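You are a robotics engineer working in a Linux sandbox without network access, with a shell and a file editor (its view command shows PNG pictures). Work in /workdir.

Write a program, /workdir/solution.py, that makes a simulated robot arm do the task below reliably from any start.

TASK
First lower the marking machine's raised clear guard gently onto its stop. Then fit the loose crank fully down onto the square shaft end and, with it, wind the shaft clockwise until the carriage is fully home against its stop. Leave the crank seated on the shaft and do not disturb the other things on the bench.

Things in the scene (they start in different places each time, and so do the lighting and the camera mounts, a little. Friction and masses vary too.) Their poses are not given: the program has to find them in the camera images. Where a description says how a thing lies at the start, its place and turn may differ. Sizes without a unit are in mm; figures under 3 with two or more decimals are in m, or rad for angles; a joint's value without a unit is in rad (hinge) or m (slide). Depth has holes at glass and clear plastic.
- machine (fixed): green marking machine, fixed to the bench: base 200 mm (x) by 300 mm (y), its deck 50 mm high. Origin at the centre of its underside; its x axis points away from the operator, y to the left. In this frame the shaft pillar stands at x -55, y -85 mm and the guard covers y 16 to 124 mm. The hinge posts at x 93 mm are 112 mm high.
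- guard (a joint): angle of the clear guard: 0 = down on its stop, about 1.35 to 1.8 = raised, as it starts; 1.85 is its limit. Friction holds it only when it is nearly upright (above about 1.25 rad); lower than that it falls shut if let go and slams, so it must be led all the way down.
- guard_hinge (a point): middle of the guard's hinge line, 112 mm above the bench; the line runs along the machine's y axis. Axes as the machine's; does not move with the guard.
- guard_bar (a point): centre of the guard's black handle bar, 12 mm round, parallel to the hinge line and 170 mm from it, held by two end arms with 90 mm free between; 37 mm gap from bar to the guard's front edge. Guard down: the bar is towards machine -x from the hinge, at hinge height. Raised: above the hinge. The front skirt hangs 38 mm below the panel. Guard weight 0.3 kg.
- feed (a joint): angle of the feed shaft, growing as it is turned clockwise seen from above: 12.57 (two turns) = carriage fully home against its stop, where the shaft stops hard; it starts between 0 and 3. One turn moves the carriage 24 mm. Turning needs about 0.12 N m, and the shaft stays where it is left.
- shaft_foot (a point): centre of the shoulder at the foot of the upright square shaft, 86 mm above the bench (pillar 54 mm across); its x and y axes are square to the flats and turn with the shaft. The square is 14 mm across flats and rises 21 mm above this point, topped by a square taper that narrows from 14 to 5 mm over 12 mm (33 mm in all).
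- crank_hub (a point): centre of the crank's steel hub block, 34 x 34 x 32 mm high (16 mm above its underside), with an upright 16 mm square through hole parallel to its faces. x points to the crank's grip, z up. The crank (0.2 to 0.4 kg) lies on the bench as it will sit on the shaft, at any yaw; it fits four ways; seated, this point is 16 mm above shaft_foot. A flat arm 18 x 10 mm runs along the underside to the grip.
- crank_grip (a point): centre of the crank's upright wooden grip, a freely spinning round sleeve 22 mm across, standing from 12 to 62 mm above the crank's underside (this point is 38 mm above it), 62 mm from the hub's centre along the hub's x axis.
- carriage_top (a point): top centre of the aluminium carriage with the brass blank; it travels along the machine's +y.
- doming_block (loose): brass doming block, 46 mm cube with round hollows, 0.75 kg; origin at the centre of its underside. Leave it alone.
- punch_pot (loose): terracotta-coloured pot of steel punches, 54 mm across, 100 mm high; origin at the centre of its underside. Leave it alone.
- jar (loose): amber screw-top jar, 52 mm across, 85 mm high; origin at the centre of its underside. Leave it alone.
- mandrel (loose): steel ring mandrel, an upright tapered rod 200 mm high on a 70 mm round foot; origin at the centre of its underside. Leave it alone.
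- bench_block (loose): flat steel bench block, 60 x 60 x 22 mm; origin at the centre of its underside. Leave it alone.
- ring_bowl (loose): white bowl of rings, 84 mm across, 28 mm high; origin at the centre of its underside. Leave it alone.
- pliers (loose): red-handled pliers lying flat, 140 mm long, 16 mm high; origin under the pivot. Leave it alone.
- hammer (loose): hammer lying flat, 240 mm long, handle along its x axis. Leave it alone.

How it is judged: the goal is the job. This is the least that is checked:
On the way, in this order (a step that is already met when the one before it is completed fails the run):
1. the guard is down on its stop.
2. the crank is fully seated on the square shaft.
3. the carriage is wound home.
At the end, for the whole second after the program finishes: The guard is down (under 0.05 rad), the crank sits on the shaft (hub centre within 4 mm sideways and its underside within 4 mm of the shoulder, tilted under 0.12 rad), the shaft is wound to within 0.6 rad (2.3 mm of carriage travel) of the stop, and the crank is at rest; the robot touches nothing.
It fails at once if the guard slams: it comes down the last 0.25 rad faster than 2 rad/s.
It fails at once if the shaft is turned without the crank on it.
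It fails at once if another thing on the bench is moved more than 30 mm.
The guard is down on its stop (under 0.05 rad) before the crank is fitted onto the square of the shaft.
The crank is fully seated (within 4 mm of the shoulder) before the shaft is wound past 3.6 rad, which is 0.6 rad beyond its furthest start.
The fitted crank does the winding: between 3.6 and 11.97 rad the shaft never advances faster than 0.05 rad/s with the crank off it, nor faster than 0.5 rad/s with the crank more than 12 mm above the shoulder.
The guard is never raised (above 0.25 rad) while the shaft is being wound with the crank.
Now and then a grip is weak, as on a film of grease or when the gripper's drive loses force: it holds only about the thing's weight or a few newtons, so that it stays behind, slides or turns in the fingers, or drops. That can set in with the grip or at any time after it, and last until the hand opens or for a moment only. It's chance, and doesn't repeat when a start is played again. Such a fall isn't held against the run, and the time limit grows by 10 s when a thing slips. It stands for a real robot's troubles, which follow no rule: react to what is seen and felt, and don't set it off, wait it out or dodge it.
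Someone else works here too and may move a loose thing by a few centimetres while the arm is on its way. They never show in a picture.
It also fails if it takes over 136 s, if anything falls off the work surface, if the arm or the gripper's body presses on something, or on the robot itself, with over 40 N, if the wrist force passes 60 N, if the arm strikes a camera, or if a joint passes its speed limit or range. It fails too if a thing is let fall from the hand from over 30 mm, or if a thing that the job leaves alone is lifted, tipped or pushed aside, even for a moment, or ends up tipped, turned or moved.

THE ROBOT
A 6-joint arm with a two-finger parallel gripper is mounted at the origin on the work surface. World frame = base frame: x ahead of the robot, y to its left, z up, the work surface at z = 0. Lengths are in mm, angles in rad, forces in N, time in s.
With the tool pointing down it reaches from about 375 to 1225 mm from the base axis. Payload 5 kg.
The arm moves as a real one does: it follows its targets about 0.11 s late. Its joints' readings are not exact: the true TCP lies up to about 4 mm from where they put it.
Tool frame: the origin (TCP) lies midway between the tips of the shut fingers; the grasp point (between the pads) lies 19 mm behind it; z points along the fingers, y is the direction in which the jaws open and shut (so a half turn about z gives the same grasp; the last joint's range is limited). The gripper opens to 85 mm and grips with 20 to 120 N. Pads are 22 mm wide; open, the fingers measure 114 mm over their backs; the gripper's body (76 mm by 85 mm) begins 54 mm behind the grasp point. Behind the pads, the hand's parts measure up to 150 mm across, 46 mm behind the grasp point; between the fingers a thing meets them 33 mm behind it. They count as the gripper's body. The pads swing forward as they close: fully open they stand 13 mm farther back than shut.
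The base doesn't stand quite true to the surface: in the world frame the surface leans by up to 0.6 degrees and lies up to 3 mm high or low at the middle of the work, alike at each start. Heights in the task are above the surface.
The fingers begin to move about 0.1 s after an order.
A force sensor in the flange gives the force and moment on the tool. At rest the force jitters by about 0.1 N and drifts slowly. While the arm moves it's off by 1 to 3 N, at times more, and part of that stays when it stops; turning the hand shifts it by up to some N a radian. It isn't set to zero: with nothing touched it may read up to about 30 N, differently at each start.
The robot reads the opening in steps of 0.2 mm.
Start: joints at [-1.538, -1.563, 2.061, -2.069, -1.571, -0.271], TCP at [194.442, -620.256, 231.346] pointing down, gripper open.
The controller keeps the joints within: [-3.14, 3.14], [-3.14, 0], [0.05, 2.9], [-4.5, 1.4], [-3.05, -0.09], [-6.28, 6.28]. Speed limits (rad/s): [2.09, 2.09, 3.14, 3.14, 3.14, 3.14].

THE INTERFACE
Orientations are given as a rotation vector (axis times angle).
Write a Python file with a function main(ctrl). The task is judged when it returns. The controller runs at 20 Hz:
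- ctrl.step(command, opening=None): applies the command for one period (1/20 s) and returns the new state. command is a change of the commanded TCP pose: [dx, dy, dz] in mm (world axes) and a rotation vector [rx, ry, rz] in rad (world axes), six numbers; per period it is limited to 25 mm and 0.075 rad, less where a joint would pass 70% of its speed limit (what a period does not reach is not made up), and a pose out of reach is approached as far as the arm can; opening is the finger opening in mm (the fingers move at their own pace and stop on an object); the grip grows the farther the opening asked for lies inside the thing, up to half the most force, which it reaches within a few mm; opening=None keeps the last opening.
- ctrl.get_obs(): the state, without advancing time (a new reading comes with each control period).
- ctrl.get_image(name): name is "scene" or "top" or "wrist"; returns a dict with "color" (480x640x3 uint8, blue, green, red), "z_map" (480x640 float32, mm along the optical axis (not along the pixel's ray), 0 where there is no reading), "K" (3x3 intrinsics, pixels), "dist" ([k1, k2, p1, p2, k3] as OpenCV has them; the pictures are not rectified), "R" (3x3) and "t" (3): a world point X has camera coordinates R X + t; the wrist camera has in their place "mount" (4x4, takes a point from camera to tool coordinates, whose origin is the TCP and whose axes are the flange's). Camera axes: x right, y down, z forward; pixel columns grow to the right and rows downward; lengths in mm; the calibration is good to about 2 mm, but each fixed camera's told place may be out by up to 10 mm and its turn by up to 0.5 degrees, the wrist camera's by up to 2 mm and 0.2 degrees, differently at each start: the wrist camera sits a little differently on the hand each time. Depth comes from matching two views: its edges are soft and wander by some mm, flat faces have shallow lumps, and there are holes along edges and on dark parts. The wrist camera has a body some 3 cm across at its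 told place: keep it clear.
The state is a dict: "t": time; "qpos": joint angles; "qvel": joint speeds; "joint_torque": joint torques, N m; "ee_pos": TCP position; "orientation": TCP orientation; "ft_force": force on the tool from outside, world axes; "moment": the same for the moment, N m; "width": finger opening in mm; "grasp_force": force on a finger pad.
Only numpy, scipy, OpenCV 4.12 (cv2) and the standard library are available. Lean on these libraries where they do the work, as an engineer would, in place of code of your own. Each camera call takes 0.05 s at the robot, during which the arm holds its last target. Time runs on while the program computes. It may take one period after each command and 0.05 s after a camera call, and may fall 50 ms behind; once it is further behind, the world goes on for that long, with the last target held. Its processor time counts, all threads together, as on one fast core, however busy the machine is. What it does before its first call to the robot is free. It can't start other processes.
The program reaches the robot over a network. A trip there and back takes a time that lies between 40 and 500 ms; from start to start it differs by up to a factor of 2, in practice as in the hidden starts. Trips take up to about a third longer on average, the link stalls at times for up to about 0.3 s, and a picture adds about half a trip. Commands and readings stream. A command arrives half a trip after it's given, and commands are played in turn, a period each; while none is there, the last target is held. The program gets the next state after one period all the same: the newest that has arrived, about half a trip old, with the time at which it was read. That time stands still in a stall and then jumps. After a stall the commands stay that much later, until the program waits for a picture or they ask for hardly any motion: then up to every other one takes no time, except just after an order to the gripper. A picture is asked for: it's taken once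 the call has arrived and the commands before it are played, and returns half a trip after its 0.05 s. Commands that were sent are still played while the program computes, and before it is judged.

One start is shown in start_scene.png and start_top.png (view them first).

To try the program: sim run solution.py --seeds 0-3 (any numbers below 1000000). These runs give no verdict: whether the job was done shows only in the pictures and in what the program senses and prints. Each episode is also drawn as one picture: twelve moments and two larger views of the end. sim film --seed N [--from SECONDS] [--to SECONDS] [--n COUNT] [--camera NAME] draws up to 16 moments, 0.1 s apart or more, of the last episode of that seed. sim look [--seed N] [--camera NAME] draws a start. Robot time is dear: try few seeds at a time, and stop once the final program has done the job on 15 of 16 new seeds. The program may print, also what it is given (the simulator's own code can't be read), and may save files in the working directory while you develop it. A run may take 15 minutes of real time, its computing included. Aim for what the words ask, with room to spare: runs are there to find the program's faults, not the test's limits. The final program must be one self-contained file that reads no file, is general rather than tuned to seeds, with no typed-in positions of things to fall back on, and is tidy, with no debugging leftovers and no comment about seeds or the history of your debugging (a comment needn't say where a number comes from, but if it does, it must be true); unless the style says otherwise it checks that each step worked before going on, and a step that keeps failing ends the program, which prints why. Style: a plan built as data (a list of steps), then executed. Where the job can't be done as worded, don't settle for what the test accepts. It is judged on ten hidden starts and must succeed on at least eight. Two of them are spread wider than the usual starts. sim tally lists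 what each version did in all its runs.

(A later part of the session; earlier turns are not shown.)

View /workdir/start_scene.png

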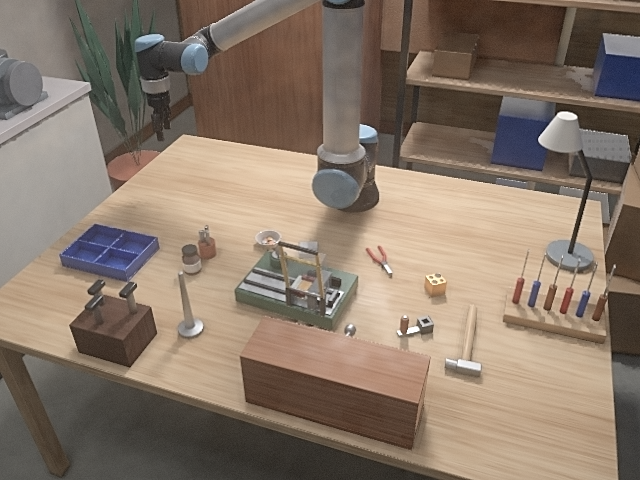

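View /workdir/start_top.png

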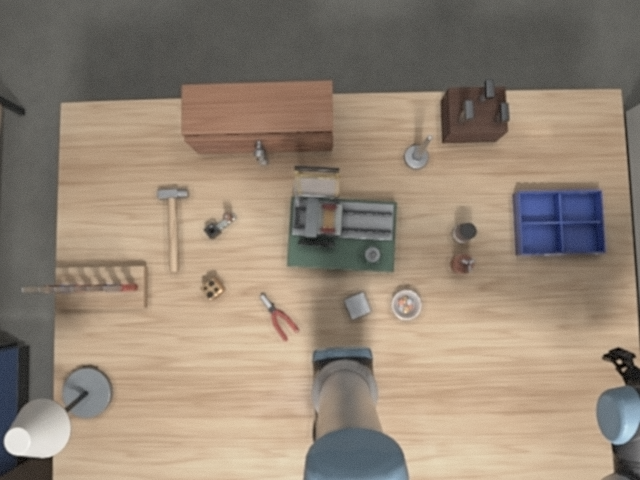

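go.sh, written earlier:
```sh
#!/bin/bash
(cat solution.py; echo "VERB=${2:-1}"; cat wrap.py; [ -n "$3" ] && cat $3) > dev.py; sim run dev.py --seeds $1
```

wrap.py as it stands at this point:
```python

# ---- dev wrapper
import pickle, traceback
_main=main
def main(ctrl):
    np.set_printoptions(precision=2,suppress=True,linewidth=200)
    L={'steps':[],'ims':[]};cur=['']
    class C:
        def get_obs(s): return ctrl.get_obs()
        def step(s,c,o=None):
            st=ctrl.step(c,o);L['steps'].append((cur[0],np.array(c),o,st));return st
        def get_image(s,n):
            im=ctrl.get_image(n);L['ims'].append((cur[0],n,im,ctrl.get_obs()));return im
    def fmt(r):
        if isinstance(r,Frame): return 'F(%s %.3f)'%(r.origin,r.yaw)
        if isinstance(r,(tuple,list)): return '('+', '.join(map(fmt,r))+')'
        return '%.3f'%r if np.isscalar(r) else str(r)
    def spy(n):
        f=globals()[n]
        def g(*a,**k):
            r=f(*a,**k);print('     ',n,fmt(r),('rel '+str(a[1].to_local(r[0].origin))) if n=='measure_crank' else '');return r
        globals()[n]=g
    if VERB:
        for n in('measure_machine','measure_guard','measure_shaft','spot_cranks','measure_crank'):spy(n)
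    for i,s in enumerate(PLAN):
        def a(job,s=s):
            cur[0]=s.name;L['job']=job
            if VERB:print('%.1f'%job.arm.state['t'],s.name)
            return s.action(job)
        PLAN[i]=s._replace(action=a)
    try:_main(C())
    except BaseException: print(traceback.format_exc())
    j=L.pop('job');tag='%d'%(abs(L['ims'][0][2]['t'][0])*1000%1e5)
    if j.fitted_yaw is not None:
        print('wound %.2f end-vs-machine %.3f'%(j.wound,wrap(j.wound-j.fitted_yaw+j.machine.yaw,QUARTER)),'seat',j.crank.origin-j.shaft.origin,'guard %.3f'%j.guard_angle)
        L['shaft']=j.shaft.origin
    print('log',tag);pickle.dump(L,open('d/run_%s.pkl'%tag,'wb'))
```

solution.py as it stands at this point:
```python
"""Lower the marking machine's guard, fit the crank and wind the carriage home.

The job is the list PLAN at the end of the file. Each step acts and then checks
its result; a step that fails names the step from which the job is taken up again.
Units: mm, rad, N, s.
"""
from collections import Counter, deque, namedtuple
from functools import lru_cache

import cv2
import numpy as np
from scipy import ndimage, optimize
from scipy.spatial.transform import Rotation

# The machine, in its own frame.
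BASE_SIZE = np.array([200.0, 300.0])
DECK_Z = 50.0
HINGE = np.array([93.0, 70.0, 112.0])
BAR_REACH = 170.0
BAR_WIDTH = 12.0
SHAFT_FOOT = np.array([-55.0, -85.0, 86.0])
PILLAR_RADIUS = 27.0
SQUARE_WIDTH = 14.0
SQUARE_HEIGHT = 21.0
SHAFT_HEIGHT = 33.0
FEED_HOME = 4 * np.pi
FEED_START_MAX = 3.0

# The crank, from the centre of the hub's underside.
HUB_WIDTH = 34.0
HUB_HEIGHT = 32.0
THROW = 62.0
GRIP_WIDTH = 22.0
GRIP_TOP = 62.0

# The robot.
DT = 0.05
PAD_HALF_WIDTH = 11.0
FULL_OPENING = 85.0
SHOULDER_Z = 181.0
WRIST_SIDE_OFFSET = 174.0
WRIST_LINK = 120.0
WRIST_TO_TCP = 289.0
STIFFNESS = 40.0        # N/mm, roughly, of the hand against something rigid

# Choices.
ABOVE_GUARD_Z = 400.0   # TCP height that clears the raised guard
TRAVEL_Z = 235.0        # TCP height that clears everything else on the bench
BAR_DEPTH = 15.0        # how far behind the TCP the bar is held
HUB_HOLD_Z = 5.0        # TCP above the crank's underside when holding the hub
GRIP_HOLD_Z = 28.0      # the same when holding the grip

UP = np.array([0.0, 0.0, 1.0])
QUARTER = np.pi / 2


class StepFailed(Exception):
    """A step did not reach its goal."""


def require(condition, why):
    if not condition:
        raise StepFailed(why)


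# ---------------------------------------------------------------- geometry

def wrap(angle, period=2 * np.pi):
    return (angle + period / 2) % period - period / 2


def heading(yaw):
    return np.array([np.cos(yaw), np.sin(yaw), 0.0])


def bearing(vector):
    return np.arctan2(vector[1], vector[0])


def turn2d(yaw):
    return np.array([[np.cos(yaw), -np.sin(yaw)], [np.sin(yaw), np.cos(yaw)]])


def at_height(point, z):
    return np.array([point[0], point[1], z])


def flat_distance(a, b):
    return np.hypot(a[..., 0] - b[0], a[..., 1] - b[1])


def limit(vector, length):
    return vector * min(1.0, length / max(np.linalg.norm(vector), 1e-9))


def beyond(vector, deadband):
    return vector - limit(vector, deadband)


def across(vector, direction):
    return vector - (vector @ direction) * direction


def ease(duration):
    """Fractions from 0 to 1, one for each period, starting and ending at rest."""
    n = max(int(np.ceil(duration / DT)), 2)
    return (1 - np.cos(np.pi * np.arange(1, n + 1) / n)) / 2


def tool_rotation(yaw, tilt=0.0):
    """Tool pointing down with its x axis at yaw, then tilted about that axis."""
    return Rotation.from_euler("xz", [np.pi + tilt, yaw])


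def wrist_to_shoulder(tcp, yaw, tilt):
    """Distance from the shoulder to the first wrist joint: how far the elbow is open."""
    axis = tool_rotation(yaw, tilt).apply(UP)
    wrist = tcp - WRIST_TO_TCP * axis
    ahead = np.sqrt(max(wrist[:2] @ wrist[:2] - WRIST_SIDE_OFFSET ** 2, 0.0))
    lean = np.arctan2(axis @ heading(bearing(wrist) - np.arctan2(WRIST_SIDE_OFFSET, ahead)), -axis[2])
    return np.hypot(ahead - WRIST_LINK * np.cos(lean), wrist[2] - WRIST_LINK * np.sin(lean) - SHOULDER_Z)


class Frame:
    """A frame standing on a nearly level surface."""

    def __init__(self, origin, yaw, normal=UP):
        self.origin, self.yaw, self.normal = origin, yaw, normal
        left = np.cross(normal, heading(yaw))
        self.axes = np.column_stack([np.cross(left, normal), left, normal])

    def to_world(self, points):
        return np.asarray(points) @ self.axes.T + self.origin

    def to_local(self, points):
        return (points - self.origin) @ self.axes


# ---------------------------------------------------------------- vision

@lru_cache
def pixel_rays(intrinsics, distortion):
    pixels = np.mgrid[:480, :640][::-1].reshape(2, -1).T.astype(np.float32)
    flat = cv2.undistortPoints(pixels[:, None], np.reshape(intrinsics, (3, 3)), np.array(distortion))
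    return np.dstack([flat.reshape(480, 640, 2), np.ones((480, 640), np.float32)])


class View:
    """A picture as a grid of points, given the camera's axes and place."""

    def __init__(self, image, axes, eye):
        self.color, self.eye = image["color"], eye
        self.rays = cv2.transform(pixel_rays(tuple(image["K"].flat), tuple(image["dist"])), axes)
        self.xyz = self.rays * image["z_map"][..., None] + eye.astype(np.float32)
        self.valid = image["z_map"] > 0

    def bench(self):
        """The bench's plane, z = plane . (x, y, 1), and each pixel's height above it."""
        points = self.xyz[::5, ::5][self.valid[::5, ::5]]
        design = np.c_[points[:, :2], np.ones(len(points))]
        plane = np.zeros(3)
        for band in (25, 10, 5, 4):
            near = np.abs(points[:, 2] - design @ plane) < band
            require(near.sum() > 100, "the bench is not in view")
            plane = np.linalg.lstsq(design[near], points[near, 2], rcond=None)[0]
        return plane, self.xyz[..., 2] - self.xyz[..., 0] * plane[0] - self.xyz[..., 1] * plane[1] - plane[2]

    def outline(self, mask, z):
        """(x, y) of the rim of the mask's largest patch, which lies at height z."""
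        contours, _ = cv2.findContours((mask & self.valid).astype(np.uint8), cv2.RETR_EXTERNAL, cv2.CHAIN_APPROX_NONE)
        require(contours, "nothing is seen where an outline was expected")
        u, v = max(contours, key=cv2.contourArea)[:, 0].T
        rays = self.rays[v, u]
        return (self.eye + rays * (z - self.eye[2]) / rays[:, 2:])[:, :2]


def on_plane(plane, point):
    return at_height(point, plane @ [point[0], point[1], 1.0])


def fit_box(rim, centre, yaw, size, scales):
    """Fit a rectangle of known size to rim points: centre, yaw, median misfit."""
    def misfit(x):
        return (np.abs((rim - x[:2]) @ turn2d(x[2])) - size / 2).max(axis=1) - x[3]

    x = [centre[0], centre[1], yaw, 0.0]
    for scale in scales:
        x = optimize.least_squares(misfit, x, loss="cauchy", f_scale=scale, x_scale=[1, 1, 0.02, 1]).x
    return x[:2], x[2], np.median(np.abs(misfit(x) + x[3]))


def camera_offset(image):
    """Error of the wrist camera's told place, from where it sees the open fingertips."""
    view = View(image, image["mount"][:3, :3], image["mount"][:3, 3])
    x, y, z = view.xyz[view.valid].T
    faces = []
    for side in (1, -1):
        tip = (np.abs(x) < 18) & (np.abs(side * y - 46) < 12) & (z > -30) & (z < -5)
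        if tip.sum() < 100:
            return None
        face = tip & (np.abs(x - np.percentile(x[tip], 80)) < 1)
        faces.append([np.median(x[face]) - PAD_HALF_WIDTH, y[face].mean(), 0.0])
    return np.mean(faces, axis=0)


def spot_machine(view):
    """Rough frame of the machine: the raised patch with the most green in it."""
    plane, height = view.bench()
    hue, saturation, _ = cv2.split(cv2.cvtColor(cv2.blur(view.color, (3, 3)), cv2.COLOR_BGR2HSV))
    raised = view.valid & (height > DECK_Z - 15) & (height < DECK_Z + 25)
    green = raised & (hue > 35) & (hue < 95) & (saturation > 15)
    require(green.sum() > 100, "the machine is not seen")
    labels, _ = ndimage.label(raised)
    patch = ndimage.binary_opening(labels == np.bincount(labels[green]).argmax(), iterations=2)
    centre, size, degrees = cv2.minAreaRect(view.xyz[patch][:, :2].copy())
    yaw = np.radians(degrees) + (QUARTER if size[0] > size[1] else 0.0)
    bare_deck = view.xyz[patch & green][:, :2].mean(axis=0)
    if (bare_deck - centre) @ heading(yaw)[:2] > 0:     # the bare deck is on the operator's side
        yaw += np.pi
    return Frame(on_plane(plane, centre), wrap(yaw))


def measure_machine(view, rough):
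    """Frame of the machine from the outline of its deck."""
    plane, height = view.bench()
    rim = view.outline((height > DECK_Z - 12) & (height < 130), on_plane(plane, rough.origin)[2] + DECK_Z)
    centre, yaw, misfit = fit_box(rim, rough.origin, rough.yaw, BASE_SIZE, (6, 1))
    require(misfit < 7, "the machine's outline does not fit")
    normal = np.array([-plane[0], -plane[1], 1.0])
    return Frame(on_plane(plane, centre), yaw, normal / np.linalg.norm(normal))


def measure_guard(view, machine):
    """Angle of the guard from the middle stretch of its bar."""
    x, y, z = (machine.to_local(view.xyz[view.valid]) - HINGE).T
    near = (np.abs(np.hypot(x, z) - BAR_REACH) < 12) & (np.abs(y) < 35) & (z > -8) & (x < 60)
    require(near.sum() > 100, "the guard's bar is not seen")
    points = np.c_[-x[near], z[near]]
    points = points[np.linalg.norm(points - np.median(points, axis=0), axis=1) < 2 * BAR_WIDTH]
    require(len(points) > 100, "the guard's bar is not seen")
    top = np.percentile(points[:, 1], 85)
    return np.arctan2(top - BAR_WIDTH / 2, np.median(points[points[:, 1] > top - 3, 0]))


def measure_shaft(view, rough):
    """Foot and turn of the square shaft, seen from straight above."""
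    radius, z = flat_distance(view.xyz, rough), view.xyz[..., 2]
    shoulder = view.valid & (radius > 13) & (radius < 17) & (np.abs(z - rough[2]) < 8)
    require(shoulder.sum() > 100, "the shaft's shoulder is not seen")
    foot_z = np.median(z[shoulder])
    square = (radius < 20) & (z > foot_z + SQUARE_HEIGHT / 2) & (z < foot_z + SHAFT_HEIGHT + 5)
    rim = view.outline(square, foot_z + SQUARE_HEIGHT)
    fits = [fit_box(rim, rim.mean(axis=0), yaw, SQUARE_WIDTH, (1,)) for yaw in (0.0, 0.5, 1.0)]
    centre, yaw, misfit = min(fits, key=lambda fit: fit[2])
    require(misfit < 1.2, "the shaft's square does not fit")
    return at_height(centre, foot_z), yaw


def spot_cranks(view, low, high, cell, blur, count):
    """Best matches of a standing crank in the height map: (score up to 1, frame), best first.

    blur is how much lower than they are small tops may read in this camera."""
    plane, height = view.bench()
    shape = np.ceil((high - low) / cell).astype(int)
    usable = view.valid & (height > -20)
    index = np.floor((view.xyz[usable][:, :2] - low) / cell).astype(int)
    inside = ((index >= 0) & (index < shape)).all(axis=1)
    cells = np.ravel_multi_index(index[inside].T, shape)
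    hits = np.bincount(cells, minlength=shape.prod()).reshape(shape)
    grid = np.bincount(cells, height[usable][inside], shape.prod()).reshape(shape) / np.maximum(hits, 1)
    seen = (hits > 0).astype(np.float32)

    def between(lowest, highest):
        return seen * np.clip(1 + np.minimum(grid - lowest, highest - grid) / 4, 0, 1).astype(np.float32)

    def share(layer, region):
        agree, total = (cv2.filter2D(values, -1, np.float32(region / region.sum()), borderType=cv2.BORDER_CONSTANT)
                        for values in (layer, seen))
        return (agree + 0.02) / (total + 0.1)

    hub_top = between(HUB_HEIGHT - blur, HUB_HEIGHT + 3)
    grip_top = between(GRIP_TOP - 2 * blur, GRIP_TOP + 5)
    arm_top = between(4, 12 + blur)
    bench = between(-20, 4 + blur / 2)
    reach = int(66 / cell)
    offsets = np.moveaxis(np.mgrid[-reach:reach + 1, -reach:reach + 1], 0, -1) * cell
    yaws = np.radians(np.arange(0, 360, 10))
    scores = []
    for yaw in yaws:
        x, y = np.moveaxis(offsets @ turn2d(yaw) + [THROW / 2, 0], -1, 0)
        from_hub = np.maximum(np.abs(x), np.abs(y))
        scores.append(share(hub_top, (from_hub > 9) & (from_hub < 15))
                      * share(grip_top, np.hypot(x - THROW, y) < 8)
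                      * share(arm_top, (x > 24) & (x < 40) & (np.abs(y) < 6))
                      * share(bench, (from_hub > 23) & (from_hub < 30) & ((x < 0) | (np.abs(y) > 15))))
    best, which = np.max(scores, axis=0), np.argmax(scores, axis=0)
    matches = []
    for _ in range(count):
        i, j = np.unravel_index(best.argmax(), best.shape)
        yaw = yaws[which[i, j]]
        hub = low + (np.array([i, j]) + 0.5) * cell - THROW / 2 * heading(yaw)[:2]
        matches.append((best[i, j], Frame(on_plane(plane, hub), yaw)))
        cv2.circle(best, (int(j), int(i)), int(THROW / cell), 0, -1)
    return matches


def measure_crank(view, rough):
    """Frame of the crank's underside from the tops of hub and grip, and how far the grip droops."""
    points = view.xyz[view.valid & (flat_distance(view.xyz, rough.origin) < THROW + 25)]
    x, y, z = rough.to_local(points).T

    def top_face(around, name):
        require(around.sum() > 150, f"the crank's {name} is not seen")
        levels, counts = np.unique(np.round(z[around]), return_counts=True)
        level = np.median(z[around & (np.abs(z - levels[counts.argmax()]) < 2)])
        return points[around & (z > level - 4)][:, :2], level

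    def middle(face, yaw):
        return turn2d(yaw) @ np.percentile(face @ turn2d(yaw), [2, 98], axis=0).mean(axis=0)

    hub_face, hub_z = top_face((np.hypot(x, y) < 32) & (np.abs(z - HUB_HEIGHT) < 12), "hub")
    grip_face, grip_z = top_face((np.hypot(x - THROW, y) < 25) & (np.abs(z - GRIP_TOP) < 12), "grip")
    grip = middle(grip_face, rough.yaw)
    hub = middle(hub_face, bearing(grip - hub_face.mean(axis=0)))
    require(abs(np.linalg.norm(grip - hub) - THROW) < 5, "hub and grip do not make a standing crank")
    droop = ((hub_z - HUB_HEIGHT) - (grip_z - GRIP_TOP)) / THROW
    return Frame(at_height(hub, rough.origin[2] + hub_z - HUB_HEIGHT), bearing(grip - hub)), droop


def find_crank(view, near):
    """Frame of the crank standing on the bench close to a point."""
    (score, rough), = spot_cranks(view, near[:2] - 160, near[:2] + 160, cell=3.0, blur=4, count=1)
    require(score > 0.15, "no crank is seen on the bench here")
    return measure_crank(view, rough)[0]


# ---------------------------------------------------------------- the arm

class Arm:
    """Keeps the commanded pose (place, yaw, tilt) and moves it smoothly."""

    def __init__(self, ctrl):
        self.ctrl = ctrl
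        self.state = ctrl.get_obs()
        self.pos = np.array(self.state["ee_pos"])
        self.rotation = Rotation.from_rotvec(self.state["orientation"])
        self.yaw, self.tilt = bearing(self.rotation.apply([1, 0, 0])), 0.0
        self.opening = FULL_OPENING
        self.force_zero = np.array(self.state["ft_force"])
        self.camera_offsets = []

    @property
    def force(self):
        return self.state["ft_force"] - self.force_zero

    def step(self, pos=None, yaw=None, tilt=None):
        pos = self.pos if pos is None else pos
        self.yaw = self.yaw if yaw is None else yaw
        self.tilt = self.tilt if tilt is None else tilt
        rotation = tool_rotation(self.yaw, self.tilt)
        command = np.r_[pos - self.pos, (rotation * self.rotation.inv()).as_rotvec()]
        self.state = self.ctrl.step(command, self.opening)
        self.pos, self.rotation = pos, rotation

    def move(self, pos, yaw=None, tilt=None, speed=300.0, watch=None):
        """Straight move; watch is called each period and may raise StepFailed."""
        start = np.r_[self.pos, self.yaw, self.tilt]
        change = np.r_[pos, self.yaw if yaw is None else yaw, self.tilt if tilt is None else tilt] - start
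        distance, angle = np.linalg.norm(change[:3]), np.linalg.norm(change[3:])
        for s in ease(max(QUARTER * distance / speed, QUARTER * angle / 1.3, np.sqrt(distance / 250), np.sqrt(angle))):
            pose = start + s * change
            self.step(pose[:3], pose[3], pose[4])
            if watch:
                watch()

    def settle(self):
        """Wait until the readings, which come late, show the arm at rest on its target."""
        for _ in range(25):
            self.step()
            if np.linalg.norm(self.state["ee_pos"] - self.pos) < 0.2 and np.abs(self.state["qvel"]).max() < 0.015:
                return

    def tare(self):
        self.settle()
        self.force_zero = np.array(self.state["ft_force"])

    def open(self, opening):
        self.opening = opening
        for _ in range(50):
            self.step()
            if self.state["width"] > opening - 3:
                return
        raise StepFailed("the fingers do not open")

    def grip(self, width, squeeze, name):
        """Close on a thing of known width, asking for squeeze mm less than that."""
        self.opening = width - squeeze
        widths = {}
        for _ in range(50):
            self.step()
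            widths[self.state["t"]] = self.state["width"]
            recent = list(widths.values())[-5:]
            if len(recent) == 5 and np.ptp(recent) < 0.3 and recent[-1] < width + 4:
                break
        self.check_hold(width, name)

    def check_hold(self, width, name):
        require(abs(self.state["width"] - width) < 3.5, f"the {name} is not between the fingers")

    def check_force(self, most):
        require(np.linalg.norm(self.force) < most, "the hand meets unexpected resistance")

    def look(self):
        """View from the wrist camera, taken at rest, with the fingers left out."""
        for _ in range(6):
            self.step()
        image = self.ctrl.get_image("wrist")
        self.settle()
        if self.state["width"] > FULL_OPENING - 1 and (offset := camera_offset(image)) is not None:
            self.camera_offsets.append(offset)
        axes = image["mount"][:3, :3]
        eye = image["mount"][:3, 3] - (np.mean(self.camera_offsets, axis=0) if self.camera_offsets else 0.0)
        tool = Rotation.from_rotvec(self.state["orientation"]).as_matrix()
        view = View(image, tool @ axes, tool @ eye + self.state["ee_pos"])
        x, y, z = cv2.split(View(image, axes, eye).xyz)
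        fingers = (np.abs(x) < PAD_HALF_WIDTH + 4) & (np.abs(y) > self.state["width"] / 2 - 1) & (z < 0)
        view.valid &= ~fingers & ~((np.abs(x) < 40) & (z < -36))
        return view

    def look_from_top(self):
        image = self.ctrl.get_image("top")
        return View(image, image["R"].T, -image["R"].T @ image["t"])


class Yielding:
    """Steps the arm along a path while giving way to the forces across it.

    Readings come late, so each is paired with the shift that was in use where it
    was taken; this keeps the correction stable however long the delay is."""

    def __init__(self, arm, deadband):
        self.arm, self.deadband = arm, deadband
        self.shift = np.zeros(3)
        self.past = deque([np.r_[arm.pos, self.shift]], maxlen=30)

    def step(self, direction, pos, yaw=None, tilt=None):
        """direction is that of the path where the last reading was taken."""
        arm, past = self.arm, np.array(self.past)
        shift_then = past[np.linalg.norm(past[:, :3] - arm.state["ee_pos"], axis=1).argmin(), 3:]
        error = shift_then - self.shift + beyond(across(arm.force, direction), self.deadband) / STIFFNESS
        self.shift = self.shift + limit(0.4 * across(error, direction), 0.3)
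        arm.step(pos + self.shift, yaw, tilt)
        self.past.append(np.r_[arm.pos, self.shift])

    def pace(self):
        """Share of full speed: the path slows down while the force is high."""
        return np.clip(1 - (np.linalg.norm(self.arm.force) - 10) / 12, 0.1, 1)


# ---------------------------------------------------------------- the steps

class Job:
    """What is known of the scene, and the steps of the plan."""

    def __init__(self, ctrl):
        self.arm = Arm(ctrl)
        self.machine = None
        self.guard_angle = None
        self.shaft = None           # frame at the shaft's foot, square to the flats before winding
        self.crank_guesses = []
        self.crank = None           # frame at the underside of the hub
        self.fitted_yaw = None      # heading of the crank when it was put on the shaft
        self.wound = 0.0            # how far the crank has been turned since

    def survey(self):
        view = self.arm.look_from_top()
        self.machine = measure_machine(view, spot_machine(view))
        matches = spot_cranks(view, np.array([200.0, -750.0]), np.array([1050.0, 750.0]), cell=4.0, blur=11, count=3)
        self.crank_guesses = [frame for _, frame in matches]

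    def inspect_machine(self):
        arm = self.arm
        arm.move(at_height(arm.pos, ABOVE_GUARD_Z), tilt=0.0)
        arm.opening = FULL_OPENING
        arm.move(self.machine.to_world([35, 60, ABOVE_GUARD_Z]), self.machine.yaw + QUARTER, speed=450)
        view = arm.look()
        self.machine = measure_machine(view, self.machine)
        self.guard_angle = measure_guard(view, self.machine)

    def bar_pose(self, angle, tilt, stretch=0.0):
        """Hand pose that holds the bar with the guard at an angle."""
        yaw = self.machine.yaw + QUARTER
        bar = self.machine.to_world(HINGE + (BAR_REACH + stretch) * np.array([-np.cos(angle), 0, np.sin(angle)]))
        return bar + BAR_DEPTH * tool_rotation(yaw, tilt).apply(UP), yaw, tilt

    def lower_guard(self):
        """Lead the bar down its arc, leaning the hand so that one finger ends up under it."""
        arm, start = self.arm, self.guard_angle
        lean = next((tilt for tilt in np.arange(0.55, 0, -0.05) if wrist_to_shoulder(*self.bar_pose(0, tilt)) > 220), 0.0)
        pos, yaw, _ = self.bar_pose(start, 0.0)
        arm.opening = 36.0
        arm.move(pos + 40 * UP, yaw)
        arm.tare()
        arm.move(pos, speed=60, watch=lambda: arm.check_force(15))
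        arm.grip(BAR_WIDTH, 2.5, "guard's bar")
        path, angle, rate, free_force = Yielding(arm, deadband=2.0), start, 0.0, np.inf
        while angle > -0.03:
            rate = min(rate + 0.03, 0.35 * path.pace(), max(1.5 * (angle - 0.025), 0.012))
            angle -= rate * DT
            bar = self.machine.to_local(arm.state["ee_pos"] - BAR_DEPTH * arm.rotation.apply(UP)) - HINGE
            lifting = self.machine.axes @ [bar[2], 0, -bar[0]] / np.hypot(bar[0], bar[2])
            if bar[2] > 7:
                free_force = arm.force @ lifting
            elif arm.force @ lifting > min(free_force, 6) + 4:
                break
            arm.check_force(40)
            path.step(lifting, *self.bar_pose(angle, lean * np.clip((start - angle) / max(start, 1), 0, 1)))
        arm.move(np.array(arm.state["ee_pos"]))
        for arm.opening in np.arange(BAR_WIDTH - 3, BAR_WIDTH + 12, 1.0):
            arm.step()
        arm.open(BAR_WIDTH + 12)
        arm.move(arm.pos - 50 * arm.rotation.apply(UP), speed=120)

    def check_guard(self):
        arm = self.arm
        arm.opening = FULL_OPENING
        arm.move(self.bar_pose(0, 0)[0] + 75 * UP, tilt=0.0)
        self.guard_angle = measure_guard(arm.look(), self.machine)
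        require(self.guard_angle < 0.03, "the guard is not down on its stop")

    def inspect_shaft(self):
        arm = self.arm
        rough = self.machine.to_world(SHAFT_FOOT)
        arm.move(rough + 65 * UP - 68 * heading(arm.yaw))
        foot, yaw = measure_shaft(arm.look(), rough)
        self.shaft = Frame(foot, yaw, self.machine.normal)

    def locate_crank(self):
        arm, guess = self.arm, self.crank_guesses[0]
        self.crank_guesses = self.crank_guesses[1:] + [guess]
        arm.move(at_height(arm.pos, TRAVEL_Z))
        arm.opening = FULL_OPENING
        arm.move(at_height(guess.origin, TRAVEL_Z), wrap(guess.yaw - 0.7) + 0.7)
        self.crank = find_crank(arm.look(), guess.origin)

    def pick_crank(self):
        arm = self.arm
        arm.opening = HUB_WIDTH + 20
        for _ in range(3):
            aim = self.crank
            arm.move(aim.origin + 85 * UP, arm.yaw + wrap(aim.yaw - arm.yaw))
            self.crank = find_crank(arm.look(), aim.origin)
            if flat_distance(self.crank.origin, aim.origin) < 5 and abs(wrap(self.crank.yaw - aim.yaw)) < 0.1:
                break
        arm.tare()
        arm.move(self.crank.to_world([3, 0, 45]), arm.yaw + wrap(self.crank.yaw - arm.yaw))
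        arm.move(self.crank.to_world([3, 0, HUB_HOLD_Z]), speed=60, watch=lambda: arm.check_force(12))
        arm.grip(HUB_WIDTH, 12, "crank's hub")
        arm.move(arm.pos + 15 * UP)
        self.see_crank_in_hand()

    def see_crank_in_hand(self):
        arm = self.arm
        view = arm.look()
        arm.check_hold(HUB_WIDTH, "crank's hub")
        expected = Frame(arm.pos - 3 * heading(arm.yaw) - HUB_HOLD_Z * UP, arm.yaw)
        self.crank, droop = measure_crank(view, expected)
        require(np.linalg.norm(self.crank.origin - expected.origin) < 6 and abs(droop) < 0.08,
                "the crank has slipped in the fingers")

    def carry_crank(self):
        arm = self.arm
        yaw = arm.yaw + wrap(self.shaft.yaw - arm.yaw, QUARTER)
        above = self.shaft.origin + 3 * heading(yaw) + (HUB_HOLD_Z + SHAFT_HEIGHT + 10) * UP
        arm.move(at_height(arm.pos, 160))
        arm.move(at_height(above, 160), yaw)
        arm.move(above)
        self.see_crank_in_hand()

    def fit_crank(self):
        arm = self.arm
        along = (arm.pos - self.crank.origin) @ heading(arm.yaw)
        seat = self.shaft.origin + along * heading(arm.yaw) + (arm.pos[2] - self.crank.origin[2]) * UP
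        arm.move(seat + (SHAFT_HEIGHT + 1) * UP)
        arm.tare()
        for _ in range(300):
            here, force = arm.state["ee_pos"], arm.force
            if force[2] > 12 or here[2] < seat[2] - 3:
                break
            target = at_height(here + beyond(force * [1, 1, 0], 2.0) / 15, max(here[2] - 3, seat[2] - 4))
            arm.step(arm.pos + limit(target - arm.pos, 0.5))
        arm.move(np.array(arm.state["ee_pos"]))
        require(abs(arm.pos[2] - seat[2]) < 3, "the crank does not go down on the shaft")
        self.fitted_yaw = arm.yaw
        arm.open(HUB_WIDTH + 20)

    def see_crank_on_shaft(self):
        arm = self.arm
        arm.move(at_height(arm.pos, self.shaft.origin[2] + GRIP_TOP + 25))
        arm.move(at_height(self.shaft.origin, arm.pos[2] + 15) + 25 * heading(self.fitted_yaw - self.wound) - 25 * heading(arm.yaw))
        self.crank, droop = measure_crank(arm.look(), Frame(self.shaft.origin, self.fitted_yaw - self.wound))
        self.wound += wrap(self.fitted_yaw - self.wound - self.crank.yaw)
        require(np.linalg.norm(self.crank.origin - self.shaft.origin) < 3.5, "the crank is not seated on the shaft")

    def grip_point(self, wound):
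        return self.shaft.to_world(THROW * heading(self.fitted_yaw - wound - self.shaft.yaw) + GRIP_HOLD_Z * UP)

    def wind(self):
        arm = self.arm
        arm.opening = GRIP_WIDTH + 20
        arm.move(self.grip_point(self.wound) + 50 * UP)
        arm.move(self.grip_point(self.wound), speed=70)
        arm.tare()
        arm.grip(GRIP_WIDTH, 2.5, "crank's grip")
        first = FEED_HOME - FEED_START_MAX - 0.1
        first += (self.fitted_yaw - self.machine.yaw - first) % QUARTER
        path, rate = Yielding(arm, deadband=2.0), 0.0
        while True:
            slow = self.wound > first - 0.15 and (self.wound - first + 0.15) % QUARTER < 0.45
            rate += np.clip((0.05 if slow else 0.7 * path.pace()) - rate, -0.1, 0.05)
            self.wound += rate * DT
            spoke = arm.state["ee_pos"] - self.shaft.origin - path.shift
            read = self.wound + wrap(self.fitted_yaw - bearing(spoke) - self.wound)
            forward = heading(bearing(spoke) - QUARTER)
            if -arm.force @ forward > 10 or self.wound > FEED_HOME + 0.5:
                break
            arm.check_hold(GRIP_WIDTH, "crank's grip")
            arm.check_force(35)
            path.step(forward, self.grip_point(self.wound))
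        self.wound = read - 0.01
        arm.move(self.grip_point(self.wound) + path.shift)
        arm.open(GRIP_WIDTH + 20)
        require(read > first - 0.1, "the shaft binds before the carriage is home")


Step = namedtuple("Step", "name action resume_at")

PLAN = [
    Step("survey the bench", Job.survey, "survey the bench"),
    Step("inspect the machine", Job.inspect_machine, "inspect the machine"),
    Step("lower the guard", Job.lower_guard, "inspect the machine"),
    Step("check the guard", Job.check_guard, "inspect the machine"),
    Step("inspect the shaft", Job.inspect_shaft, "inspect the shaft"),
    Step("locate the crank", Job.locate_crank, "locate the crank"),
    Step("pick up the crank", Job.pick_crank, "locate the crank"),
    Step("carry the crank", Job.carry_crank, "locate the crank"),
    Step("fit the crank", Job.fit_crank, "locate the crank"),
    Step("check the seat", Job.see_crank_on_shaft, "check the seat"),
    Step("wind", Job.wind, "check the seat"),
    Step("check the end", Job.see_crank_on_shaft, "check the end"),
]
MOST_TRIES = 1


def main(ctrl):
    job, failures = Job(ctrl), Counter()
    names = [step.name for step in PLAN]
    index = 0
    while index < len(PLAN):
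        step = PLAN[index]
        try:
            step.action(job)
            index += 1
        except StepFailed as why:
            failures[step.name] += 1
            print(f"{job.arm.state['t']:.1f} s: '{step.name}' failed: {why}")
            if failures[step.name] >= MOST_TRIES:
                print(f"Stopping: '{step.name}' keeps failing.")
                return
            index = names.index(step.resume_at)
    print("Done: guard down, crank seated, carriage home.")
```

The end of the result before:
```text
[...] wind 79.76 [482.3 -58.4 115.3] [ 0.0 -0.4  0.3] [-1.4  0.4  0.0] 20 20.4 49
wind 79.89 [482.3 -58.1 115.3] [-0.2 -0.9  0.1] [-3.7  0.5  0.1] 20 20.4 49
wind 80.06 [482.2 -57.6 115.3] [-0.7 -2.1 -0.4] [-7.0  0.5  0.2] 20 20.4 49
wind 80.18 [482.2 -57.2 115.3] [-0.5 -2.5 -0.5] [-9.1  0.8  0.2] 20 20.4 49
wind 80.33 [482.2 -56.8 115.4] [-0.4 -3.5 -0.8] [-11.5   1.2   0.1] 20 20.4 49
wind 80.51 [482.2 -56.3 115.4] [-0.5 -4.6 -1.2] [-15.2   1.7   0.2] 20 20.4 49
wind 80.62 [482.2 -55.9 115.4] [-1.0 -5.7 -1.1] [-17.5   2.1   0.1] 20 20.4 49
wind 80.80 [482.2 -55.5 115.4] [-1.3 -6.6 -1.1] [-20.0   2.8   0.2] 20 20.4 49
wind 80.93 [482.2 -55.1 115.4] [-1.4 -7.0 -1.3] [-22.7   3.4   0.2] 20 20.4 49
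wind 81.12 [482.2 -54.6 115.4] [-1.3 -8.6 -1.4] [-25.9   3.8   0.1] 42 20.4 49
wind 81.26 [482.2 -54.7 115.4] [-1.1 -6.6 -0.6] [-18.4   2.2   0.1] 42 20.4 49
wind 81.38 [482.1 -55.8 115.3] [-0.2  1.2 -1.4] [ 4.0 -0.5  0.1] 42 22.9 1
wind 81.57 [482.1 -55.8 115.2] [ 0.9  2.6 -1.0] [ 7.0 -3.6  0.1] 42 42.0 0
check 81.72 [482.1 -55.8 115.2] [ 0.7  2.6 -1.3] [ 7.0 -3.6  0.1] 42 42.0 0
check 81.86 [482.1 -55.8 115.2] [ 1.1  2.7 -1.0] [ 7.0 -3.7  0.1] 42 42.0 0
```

```bash
cd /workdir; cat > lg2.py <<'E'
import pickle,sys,numpy as np
from scipy.spatial.transform import Rotation as R
np.set_printoptions(precision=2,suppress=True,linewidth=200,floatmode='fixed')
L=pickle.load(open('d/run_%s.pkl'%sys.argv[1],'rb'))
P=L['ims'][0][3]['ee_pos']+np.cumsum([s[1][:3] for s in L['steps']],0)
a,b,k=float(sys.argv[2]),float(sys.argv[3]),int(sys.argv[4]);f0=None
for i,(n,c,o,s) in list(enumerate(L['steps']))[::k]:
    if a<=s['t']<=b:
        f0=s['ft_force'] if f0 is None else f0
        print(n[:5],'%.2f'%s['t'],P[i],s['ee_pos']-P[i],R.from_rotvec(s['orientation']).apply([0,0,1]),(s['ft_force']-f0).round(1),'%.1f %.0f'%(s['width'],s['grasp_force']))
E
python3 lg2.py 39023 9.9 29.5 16;python3 lg2.py 62885 14 20 8; python3 lg2.py 39023 56 58 2;  python3 lg2.py 39023 81.5 85 5
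```

```text
lower 10.21 [708.64  12.00 270.19] [ 3.82 -1.15 -0.38] [ 0.00 -0.00 -1.00] [0.00 0.00 0.00] 10.4 43
lower 11.00 [666.60  24.48 270.16] [32.49 -9.62  1.06] [-0.02  0.01 -1.00] [ 4.70  0.20 -1.60] 10.4 43
lower 11.82 [621.60  37.79 258.02] [30.93 -9.00 10.34] [-0.11  0.03 -0.99] [4.10 1.10 0.70] 10.4 42
lower 12.60 [581.44  49.61 233.68] [28.49 -8.18 19.00] [-0.19  0.06 -0.98] [1.60 4.10 5.80] 10.4 42
lower 13.40 [549.39  59.00 199.17] [23.85 -6.70 27.10] [-0.27  0.08 -0.96] [ 7.10  4.20 -2.70] 10.4 40
lower 14.23 [538.33  62.38 179.87] [ 6.15 -1.61  8.94] [-0.35  0.11 -0.93] [ 26.00   1.50 -13.30] 10.2 38
lower 15.03 [536.61  62.97 175.43] [ 3.32 -0.80  3.79] [-0.37  0.11 -0.92] [24.10 -0.50 -9.60] 10.2 38
lower 15.79 [534.98  63.52 170.96] [ 3.23 -0.81  4.07] [-0.38  0.11 -0.92] [22.20 -0.60 -7.90] 10.2 38
lower 16.61 [533.46  64.03 166.46] [ 3.00 -0.79  4.05] [-0.39  0.12 -0.92] [19.90 -0.90 -6.80] 10.2 38
lower 17.43 [531.00  64.78 159.32] [ 3.74 -1.02  6.32] [-0.39  0.12 -0.91] [19.10 -2.70 -5.70] 10.2 38
lower 18.19 [528.55  65.50 150.94] [ 3.82 -1.09  7.12] [-0.41  0.12 -0.90] [19.70 -3.70 -4.70] 10.2 38
lower 19.01 [527.48  65.84 145.98] [ 2.87 -0.83  4.29] [-0.42  0.13 -0.90] [20.60 -4.00 -3.90] 10.2 37
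lower 19.83 [526.46  66.15 140.78] [ 2.87 -0.85  4.68] [-0.43  0.13 -0.89] [19.70 -3.60 -2.60] 10.2 37
lower 20.62 [525.35  66.46 134.35] [ 2.94 -0.86  5.33] [-0.44  0.13 -0.89] [20.50 -4.00 -2.20] 10.2 37
lower 21.37 [524.62  66.66 128.94] [ 2.90 -0.83  5.32] [-0.45  0.13 -0.88] [19.50 -4.00 -0.50] 10.2 37
lower 22.14 [524.19  66.77 123.86] [ 2.72 -0.78  4.93] [-0.46  0.14 -0.88] [20.40 -4.40 -0.50] 10.2 37
lower 23.01 [523.90  66.86 118.99] [ 2.64 -0.77  5.04] [-0.46  0.14 -0.88] [20.10 -4.50  0.60] 10.2 37
lower 23.77 [523.65  66.91 113.52] [ 2.68 -0.77  5.90] [-0.47  0.14 -0.87] [20.10 -4.60  1.00] 10.2 37
lower 24.62 [523.67  66.89 109.02] [ 2.55 -0.74  4.71] [-0.48  0.14 -0.87] [20.50 -4.20  1.90] 10.2 36
lower 25.39 [526.36  66.11 110.89] [ 0.00  0.01 -0.32] [-0.49  0.14 -0.86] [ 9.70 -4.10 36.30] 10.2 39
lower 26.22 [526.36  66.11 110.89] [-0.01  0.00  0.01] [-0.49  0.15 -0.86] [-0.30  0.30  0.50] 13.1 0
lower 26.92 [538.69  62.45 132.33] [-12.33   3.66 -21.44] [-0.49  0.15 -0.86] [-0.20  0.20  0.60] 24.0 0
check 27.82 [534.20  63.10 168.83] [ 12.58  -3.05 -22.58] [-0.49  0.15 -0.86] [-0.10  0.80  0.10] 24.0 0
inspe 29.44 [523.71  57.00 176.02] [1.60 8.38 0.77] [ 0.00  0.00 -1.00] [-0.40  0.60 -1.70] 85.0 0
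lower 14.22 [476.50  89.06 122.07] [ 4.45  1.21 16.13] [-0.43 -0.12 -0.90] [0.00 0.00 0.00] 10.4 43
lower 14.58 [476.24  89.11 118.62] [2.28 0.44 5.59] [-0.46 -0.12 -0.88] [2.90 2.70 0.50] 10.4 43
lower 15.00 [476.13  89.14 116.20] [1.92 0.32 3.40] [-0.46 -0.13 -0.88] [ 1.50 -0.40  1.90] 10.4 42
lower 15.39 [475.80  89.10 111.25] [2.07 0.33 5.98] [-0.47 -0.13 -0.87] [ 0.40 -1.70  2.10] 10.4 42
lower 15.74 [475.68  89.10 107.68] [1.94 0.27 5.70] [-0.48 -0.13 -0.87] [-0.20 -1.40  2.30] 10.4 42
lower 16.22 [475.75  89.16 105.77] [1.69 0.16 2.84] [-0.49 -0.13 -0.86] [-0.20 -2.80  3.20] 10.4 42
lower 16.58 [475.87  89.25 104.73] [1.56 0.09 1.94] [-0.49 -0.13 -0.86] [-1.10 -3.60  3.50] 10.4 42
lower 16.96 [475.95  89.28 103.92] [1.49 0.09 1.56] [-0.49 -0.13 -0.86] [-2.10 -5.00  3.80] 10.4 42
lower 17.38 [476.07  89.35 103.11] [1.39 0.03 1.45] [-0.49 -0.14 -0.86] [-2.70 -5.20  3.40] 10.4 42
lower 17.81 [477.47  89.38 104.29] [ 0.05 -0.01 -0.16] [-0.49 -0.14 -0.86] [-10.10  -5.60  22.50] 10.4 43
lower 18.22 [477.47  89.38 104.29] [0.18 0.03 0.16] [-0.50 -0.14 -0.86] [-14.90  -9.50   5.70] 10.2 47
lower 18.54 [477.47  89.38 104.29] [-0.00  0.00  0.00] [-0.50 -0.14 -0.86] [-14.20 -10.40   1.80] 16.9 0
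lower 18.98 [482.16  90.66 112.35] [-4.69 -1.28 -8.06] [-0.50 -0.14 -0.86] [-14.30 -10.70   1.80] 24.0 0
lower 19.41 [501.14  95.85 144.98] [-19.36  -5.24 -33.10] [-0.50 -0.14 -0.86] [-14.50 -11.20   1.10] 24.0 0
check 19.82 [495.21  94.10 155.84] [  4.97   1.42 -12.73] [-0.50 -0.14 -0.86] [-13.80 -10.90   1.50] 24.0 0
fit t 56.07 [502.53 -94.23  95.08] [-0.00 -0.00  2.32] [ 0.00  0.00 -1.00] [0.00 0.00 0.00] 32.9 61
fit t 56.17 [502.54 -94.26  94.14] [-0.01  0.02  2.86] [-0.00  0.00 -1.00] [ 0.00  0.10 -0.40] 32.9 61
fit t 56.27 [502.53 -94.24  93.87] [-0.00 -0.00  2.80] [ 0.00  0.00 -1.00] [ 0.10 -0.00 -0.70] 32.9 61
fit t 56.33 [502.53 -94.24  93.59] [-0.00  0.00  2.69] [ 0.00  0.00 -1.00] [-0.10  0.20 -0.50] 32.9 61
fit t 56.42 [502.54 -94.26  92.92] [-0.02  0.02  2.81] [ 0.00  0.00 -1.00] [ 0.30  0.10 -0.10] 32.9 61
fit t 56.51 [502.53 -94.25  92.55] [-0.01  0.01  2.83] [-0.00  0.00 -1.00] [ 0.40 -0.10  0.10] 32.9 61
fit t 56.65 [502.53 -94.25  91.89] [ 0.13 -0.07  2.78] [ 0.00 -0.00 -1.00] [-4.30  3.30 14.20] 32.9 62
fit t 56.72 [502.63 -94.31  93.98] [ 0.32 -0.17  0.66] [ 0.00 -0.00 -1.00] [-4.50  3.40 17.10] 32.9 63
fit t 56.82 [502.66 -94.33  94.67] [ 0.56 -0.30 -0.08] [ 0.00 -0.00 -1.00] [-5.80  3.70 22.40] 32.9 64
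fit t 56.98 [502.66 -94.33  94.67] [ 1.11 -0.60 -0.21] [ 0.00 -0.00 -1.00] [-8.10  5.60 36.40] 32.9 65
fit t 57.08 [502.66 -94.33  94.67] [ 1.44 -0.78 -0.27] [ 0.00 -0.00 -1.00] [-9.10  6.80 42.60] 32.9 66
fit t 57.14 [502.66 -94.33  94.67] [ 1.69 -0.92 -0.32] [ 0.00 -0.00 -1.00] [-13.00   8.50  52.40] 33.1 67
fit t 57.24 [502.66 -94.33  94.67] [ 1.43 -0.78 -0.04] [ 0.00 -0.00 -1.00] [ 0.60 -0.10 11.30] 32.9 62
fit t 57.35 [502.66 -94.33  94.67] [ 0.31 -0.18  0.06] [ 0.00 -0.00 -1.00] [-1.30  1.20 -0.10] 33.5 33
fit t 57.48 [502.66 -94.33  94.67] [ 0.01 -0.01  0.01] [ 0.00 -0.00 -1.00] [-1.00  1.30  2.20] 51.1 0
check 57.57 [502.66 -94.33 100.15] [-0.01  0.00 -5.46] [ 0.00 -0.00 -1.00] [-1.10  1.10  2.20] 53.9 0
check 57.67 [502.66 -94.33 115.10] [ -0.02   0.01 -20.42] [ 0.00 -0.00 -1.00] [-1.30  1.20  2.20] 53.9 0
check 57.75 [502.66 -94.33 135.53] [ -0.02   0.00 -40.85] [ 0.00 -0.00 -1.00] [-0.90  1.40  2.20] 53.9 0
check 57.88 [502.66 -94.33 155.96] [ -0.02   0.00 -61.28] [-0.00 -0.00 -1.00] [-1.00  1.30  2.00] 53.9 0
check 57.98 [502.66 -94.33 170.91] [ -0.09   0.04 -75.96] [-0.00  0.00 -1.00] [-1.00  1.70  1.10] 53.9 0
wind 81.67 [532.63 -37.07 117.50] [-1.68  0.91 -0.04] [-0.00  0.00 -1.00] [0.00 0.00 0.00] 20.4 47
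wind 81.94 [533.31 -37.44 117.51] [-1.57  0.88 -0.04] [-0.00  0.00 -1.00] [0.20 0.10 0.00] 20.4 47
wind 82.22 [533.98 -37.83 117.52] [-1.50  0.88 -0.08] [-0.00  0.00 -1.00] [-1.00  0.70  0.80] 20.4 47
wind 82.49 [534.65 -38.22 117.56] [-1.54  0.94 -0.16] [-0.00  0.00 -1.00] [-2.30  1.40  1.70] 20.4 47
wind 82.63 [535.31 -38.62 117.59] [-1.87  1.15 -0.21] [-0.00  0.00 -1.00] [-3.00  1.80  2.50] 20.4 47
wind 82.98 [535.97 -39.02 117.62] [-1.74  1.12 -0.28] [-0.00  0.00 -1.00] [-4.40  3.20  3.20] 20.4 47
wind 83.24 [536.63 -39.43 117.67] [-1.81  1.19 -0.37] [-0.00  0.00 -1.00] [-5.40  4.00  4.20] 20.4 48
wind 83.41 [534.49 -38.11 117.69] [ 0.71 -0.36 -0.40] [-0.00  0.00 -1.00] [-6.70  5.10  4.80] 20.4 48
wind 83.72 [534.49 -38.11 117.69] [ 1.41 -0.77 -0.43] [-0.00  0.00 -1.00] [-8.10  6.10  5.30] 20.4 48
wind 83.96 [534.49 -38.11 117.69] [ 0.11  0.03 -0.22] [-0.00  0.00 -1.00] [-0.80  1.60 -1.00] 20.4 47
check 84.22 [534.49 -38.11 123.29] [-0.02  0.01 -5.60] [ 0.00 -0.00 -1.00] [ 2.30 -1.60 -2.70] 42.0 0
check 84.48 [534.49 -38.11 164.29] [ -0.02   0.00 -46.60] [ 0.00 -0.00 -1.00] [ 2.50 -1.40 -2.80] 42.0 0
check 84.72 [530.31 -39.44 179.21] [  3.87   1.44 -54.05] [-0.00  0.00 -1.00] [ 2.00 -1.10 -4.40] 42.0 0
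check 84.98 [512.25 -45.18 191.39] [ 22.41   7.01 -28.46] [ 0.00 -0.00 -1.00] [ 2.90 -2.50 -1.90] 42.0 0
```

```bash
cd /workdir; python3 - <<'E'
s=open('solution.py').read()
def between(a,b,new):
    global s
    i=s.index(a);j=s.index(b,i);s=s[:i]+new+s[j:]
s=s.replace("[np.pi + tilt, yaw]","[np.pi - tilt, yaw]")
between("STIFFNESS =","\n","STIFFNESS = np.array([10.0, 10.0, 25.0])    # N/mm against something rigid, rounded up")
s=s.replace("        self.camera_offsets = []\n","        self.camera_offsets = []\n        self.trail = deque([self.pos], maxlen=25)   # commanded places, newest first\n        self.lag = 10                               # periods from a command to the reading of its effect\n")
s=s.replace("""        self.pos, self.rotation = pos, rotation
""","""        self.pos, self.rotation = pos, rotation
        self.trail.appendleft(pos)
        gaps = np.linalg.norm(np.array(self.trail) - self.state["ee_pos"], axis=1)
        age = gaps.argmin()
        if 1 < age < len(gaps) - 1 and gaps[age - 1] + gaps[age + 1] > 3:
            self.lag = int(age) + 1
""")
between("class Yielding","    def pace",'''class Yielding:
    """Steps the arm along a path while giving way to the forces across it.

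    Readings come late, so each is paired with the shift that was in use when it
    was taken; this keeps the correction stable over a slow link."""

    def __init__(self, arm, deadband):
        self.arm, self.deadband = arm, deadband
        self.shift = np.zeros(3)
        self.past = deque([self.shift] * arm.trail.maxlen, arm.trail.maxlen)

    def step(self, direction, pos, yaw=None, tilt=None):
        """direction is that of the path where the last reading was taken."""
        arm = self.arm
        wanted = self.past[arm.lag - 1] + beyond(across(arm.force, direction), self.deadband) / STIFFNESS
        self.shift = self.shift + limit(0.3 * across(wanted - self.shift, direction), 0.4)
        self.past.appendleft(self.shift)
        arm.step(pos + self.shift, yaw, tilt)

''')
s=s.replace("BAR_WIDTH, 2.5,","BAR_WIDTH, 5,").replace("GRIP_WIDTH, 2.5,","GRIP_WIDTH, 5,")
s=s.replace("max(1.5 * (angle - 0.025), 0.012))","max(2 * (angle - 0.025), 0.8 / BAR_REACH / (arm.lag * DT)))")
between("        for _ in range(300):","        require(abs(arm.pos[2] - seat",'''        path, height = Yielding(arm, deadband=1.5), SHAFT_HEIGHT + 1
        while height > -2.5 and arm.force[2] < (6 if height < 1.5 else 12):
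            height -= (2.0 if height > 1.5 else 0.8) / arm.lag
            path.step(UP, seat + height * UP)
        arm.move(arm.trail[arm.lag])
''')
s=s.replace("        arm.move(np.array(arm.state[\"ee_pos\"]))\n","        arm.move(arm.trail[arm.lag])\n")
s=s.replace("slow = self.wound > first - 0.15 and (self.wound - first + 0.15) % QUARTER < 0.45","slow = self.wound > first - 0.08 and (self.wound - first + 0.08) % QUARTER < 0.38")
s=s.replace("(0.05 if slow else 0.7 * path.pace())","(3 / THROW / (arm.lag * DT) if slow else 0.9 * path.pace())").replace("- rate, -0.1, 0.05)","- rate, -0.15, 0.08)")
open('solution.py','w').write(s)
s=open('wrap.py').read().replace("    print('log',tag)","""    pk={};t0={}
    f0=None
    for n,c,o,st in L['steps']:
        if n not in t0:t0[n]=st['t']
    print(' '.join('%s@%.0f'%(n.split()[0][:4],t) for n,t in t0.items()),'lag',j.arm.lag)
    print('log',tag)""")
open('wrap.py','w').write(s)
E
./go.sh 0-7 0 | grep -v drawn
```

```text
seed 0: ran (82.41 s, 1.49 s of it while the program computed)
  peaks (forces smoothed over 0.04 s; joint_speed as a share of its limit): {'wrist_N': 24.59, 'joint_speed': 0.56}
  printed:
    Done: guard down, crank seated, carriage home.
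    wound 9.99 end-vs-machine 0.139 seat [0.65 0.01 0.21] guard -0.010
    insp@1 lowe@7 chec@24 insp@26 loca@28 pick@33 carr@40 fit@45 chec@58 wind@60 chec@79 lag 13
    log 39023
seed 1: ran (79.41 s, 1.59 s of it while the program computed)
  peaks (forces smoothed over 0.04 s; joint_speed as a share of its limit): {'wrist_N': 25.84, 'joint_speed': 0.4}
  printed:
    Done: guard down, crank seated, carriage home.
    wound 11.43 end-vs-machine 0.130 seat [-0.23  0.33  0.  ] guard 0.007
    insp@1 lowe@7 chec@20 insp@22 loca@24 pick@28 carr@35 fit@40 chec@52 wind@54 chec@76 lag 10
    log 62885
seed 2: ran (87.87 s, 1.78 s of it while the program computed)
  peaks (forces smoothed over 0.04 s; joint_speed as a share of its limit): {'wrist_N': 22.56, 'joint_speed': 0.56}; upsets: ['crank was moved 19 mm at 34.9 s']
  printed:
    Done: guard down, crank seated, carriage home.
    wound 10.46 end-vs-machine 0.106 seat [-0.25 -0.5   0.24] guard 0.006
    insp@2 lowe@7 chec@25 insp@27 loca@29 pick@34 carr@43 fit@48 chec@63 wind@64 chec@84 lag 12
    log 24209
seed 3: ran (60.94 s, 1.53 s of it while the program computed)
  peaks (forces smoothed over 0.04 s; joint_speed as a share of its limit): {'wrist_N': 35.45, 'joint_speed': 0.4}; upsets: ['crank was moved 25 mm at 30.3 s']
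  printed:
    59.2 s: 'fit the crank' failed: the crank does not go down on the shaft
    Stopping: 'fit the crank' keeps failing.
    insp@1 lowe@7 chec@27 insp@29 loca@31 pick@37 carr@44 fit@48 lag 12
    log 45292
seed 4: ran (82.09 s, 1.48 s of it while the program computed)
  peaks (forces smoothed over 0.04 s; joint_speed as a share of its limit): {'wrist_N': 23.78, 'joint_speed': 0.56}
  printed:
    Done: guard down, crank seated, carriage home.
    wound 11.56 end-vs-machine 0.118 seat [1.05 0.61 0.15] guard 0.000
    insp@1 lowe@6 chec@22 insp@23 loca@26 pick@29 carr@36 fit@40 chec@53 wind@55 chec@79 lag 11
    log 54383
seed 5: ran (88.34 s, 1.48 s of it while the program computed)
  peaks (forces smoothed over 0.04 s; joint_speed as a share of its limit): {'wrist_N': 19.02, 'joint_speed': 0.56}
  printed:
    Done: guard down, crank seated, carriage home.
    wound 11.50 end-vs-machine 0.135 seat [0.77 0.39 0.09] guard -0.006
    insp@2 lowe@7 chec@24 insp@26 loca@28 pick@32 carr@39 fit@44 chec@59 wind@61 chec@85 lag 12
    log 43963
seed 6: ran (43.32 s, 1.48 s of it while the program computed)
  peaks (forces smoothed over 0.04 s; joint_speed as a share of its limit): {'wrist_N': 25.25, 'joint_speed': 0.53}
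  printed:
    41.6 s: 'pick up the crank' failed: the crank's hub is not seen
    Stopping: 'pick up the crank' keeps failing.
    insp@1 lowe@7 chec@27 insp@29 loca@31 pick@36 lag 11
    log 24668
seed 7: ran (89.28 s, 1.45 s of it while the program computed)
  peaks (forces smoothed over 0.04 s; joint_speed as a share of its limit): {'wrist_N': 17.65, 'joint_speed': 0.56}
  printed:
    Done: guard down, crank seated, carriage home.
    wound 10.02 end-vs-machine 0.137 seat [ 0.62 -0.04  0.19] guard 0.002
    insp@2 lowe@7 chec@26 insp@28 loca@30 pick@36 carr@43 fit@49 chec@64 wind@66 chec@86 lag 13
    log 43233
8 run
```

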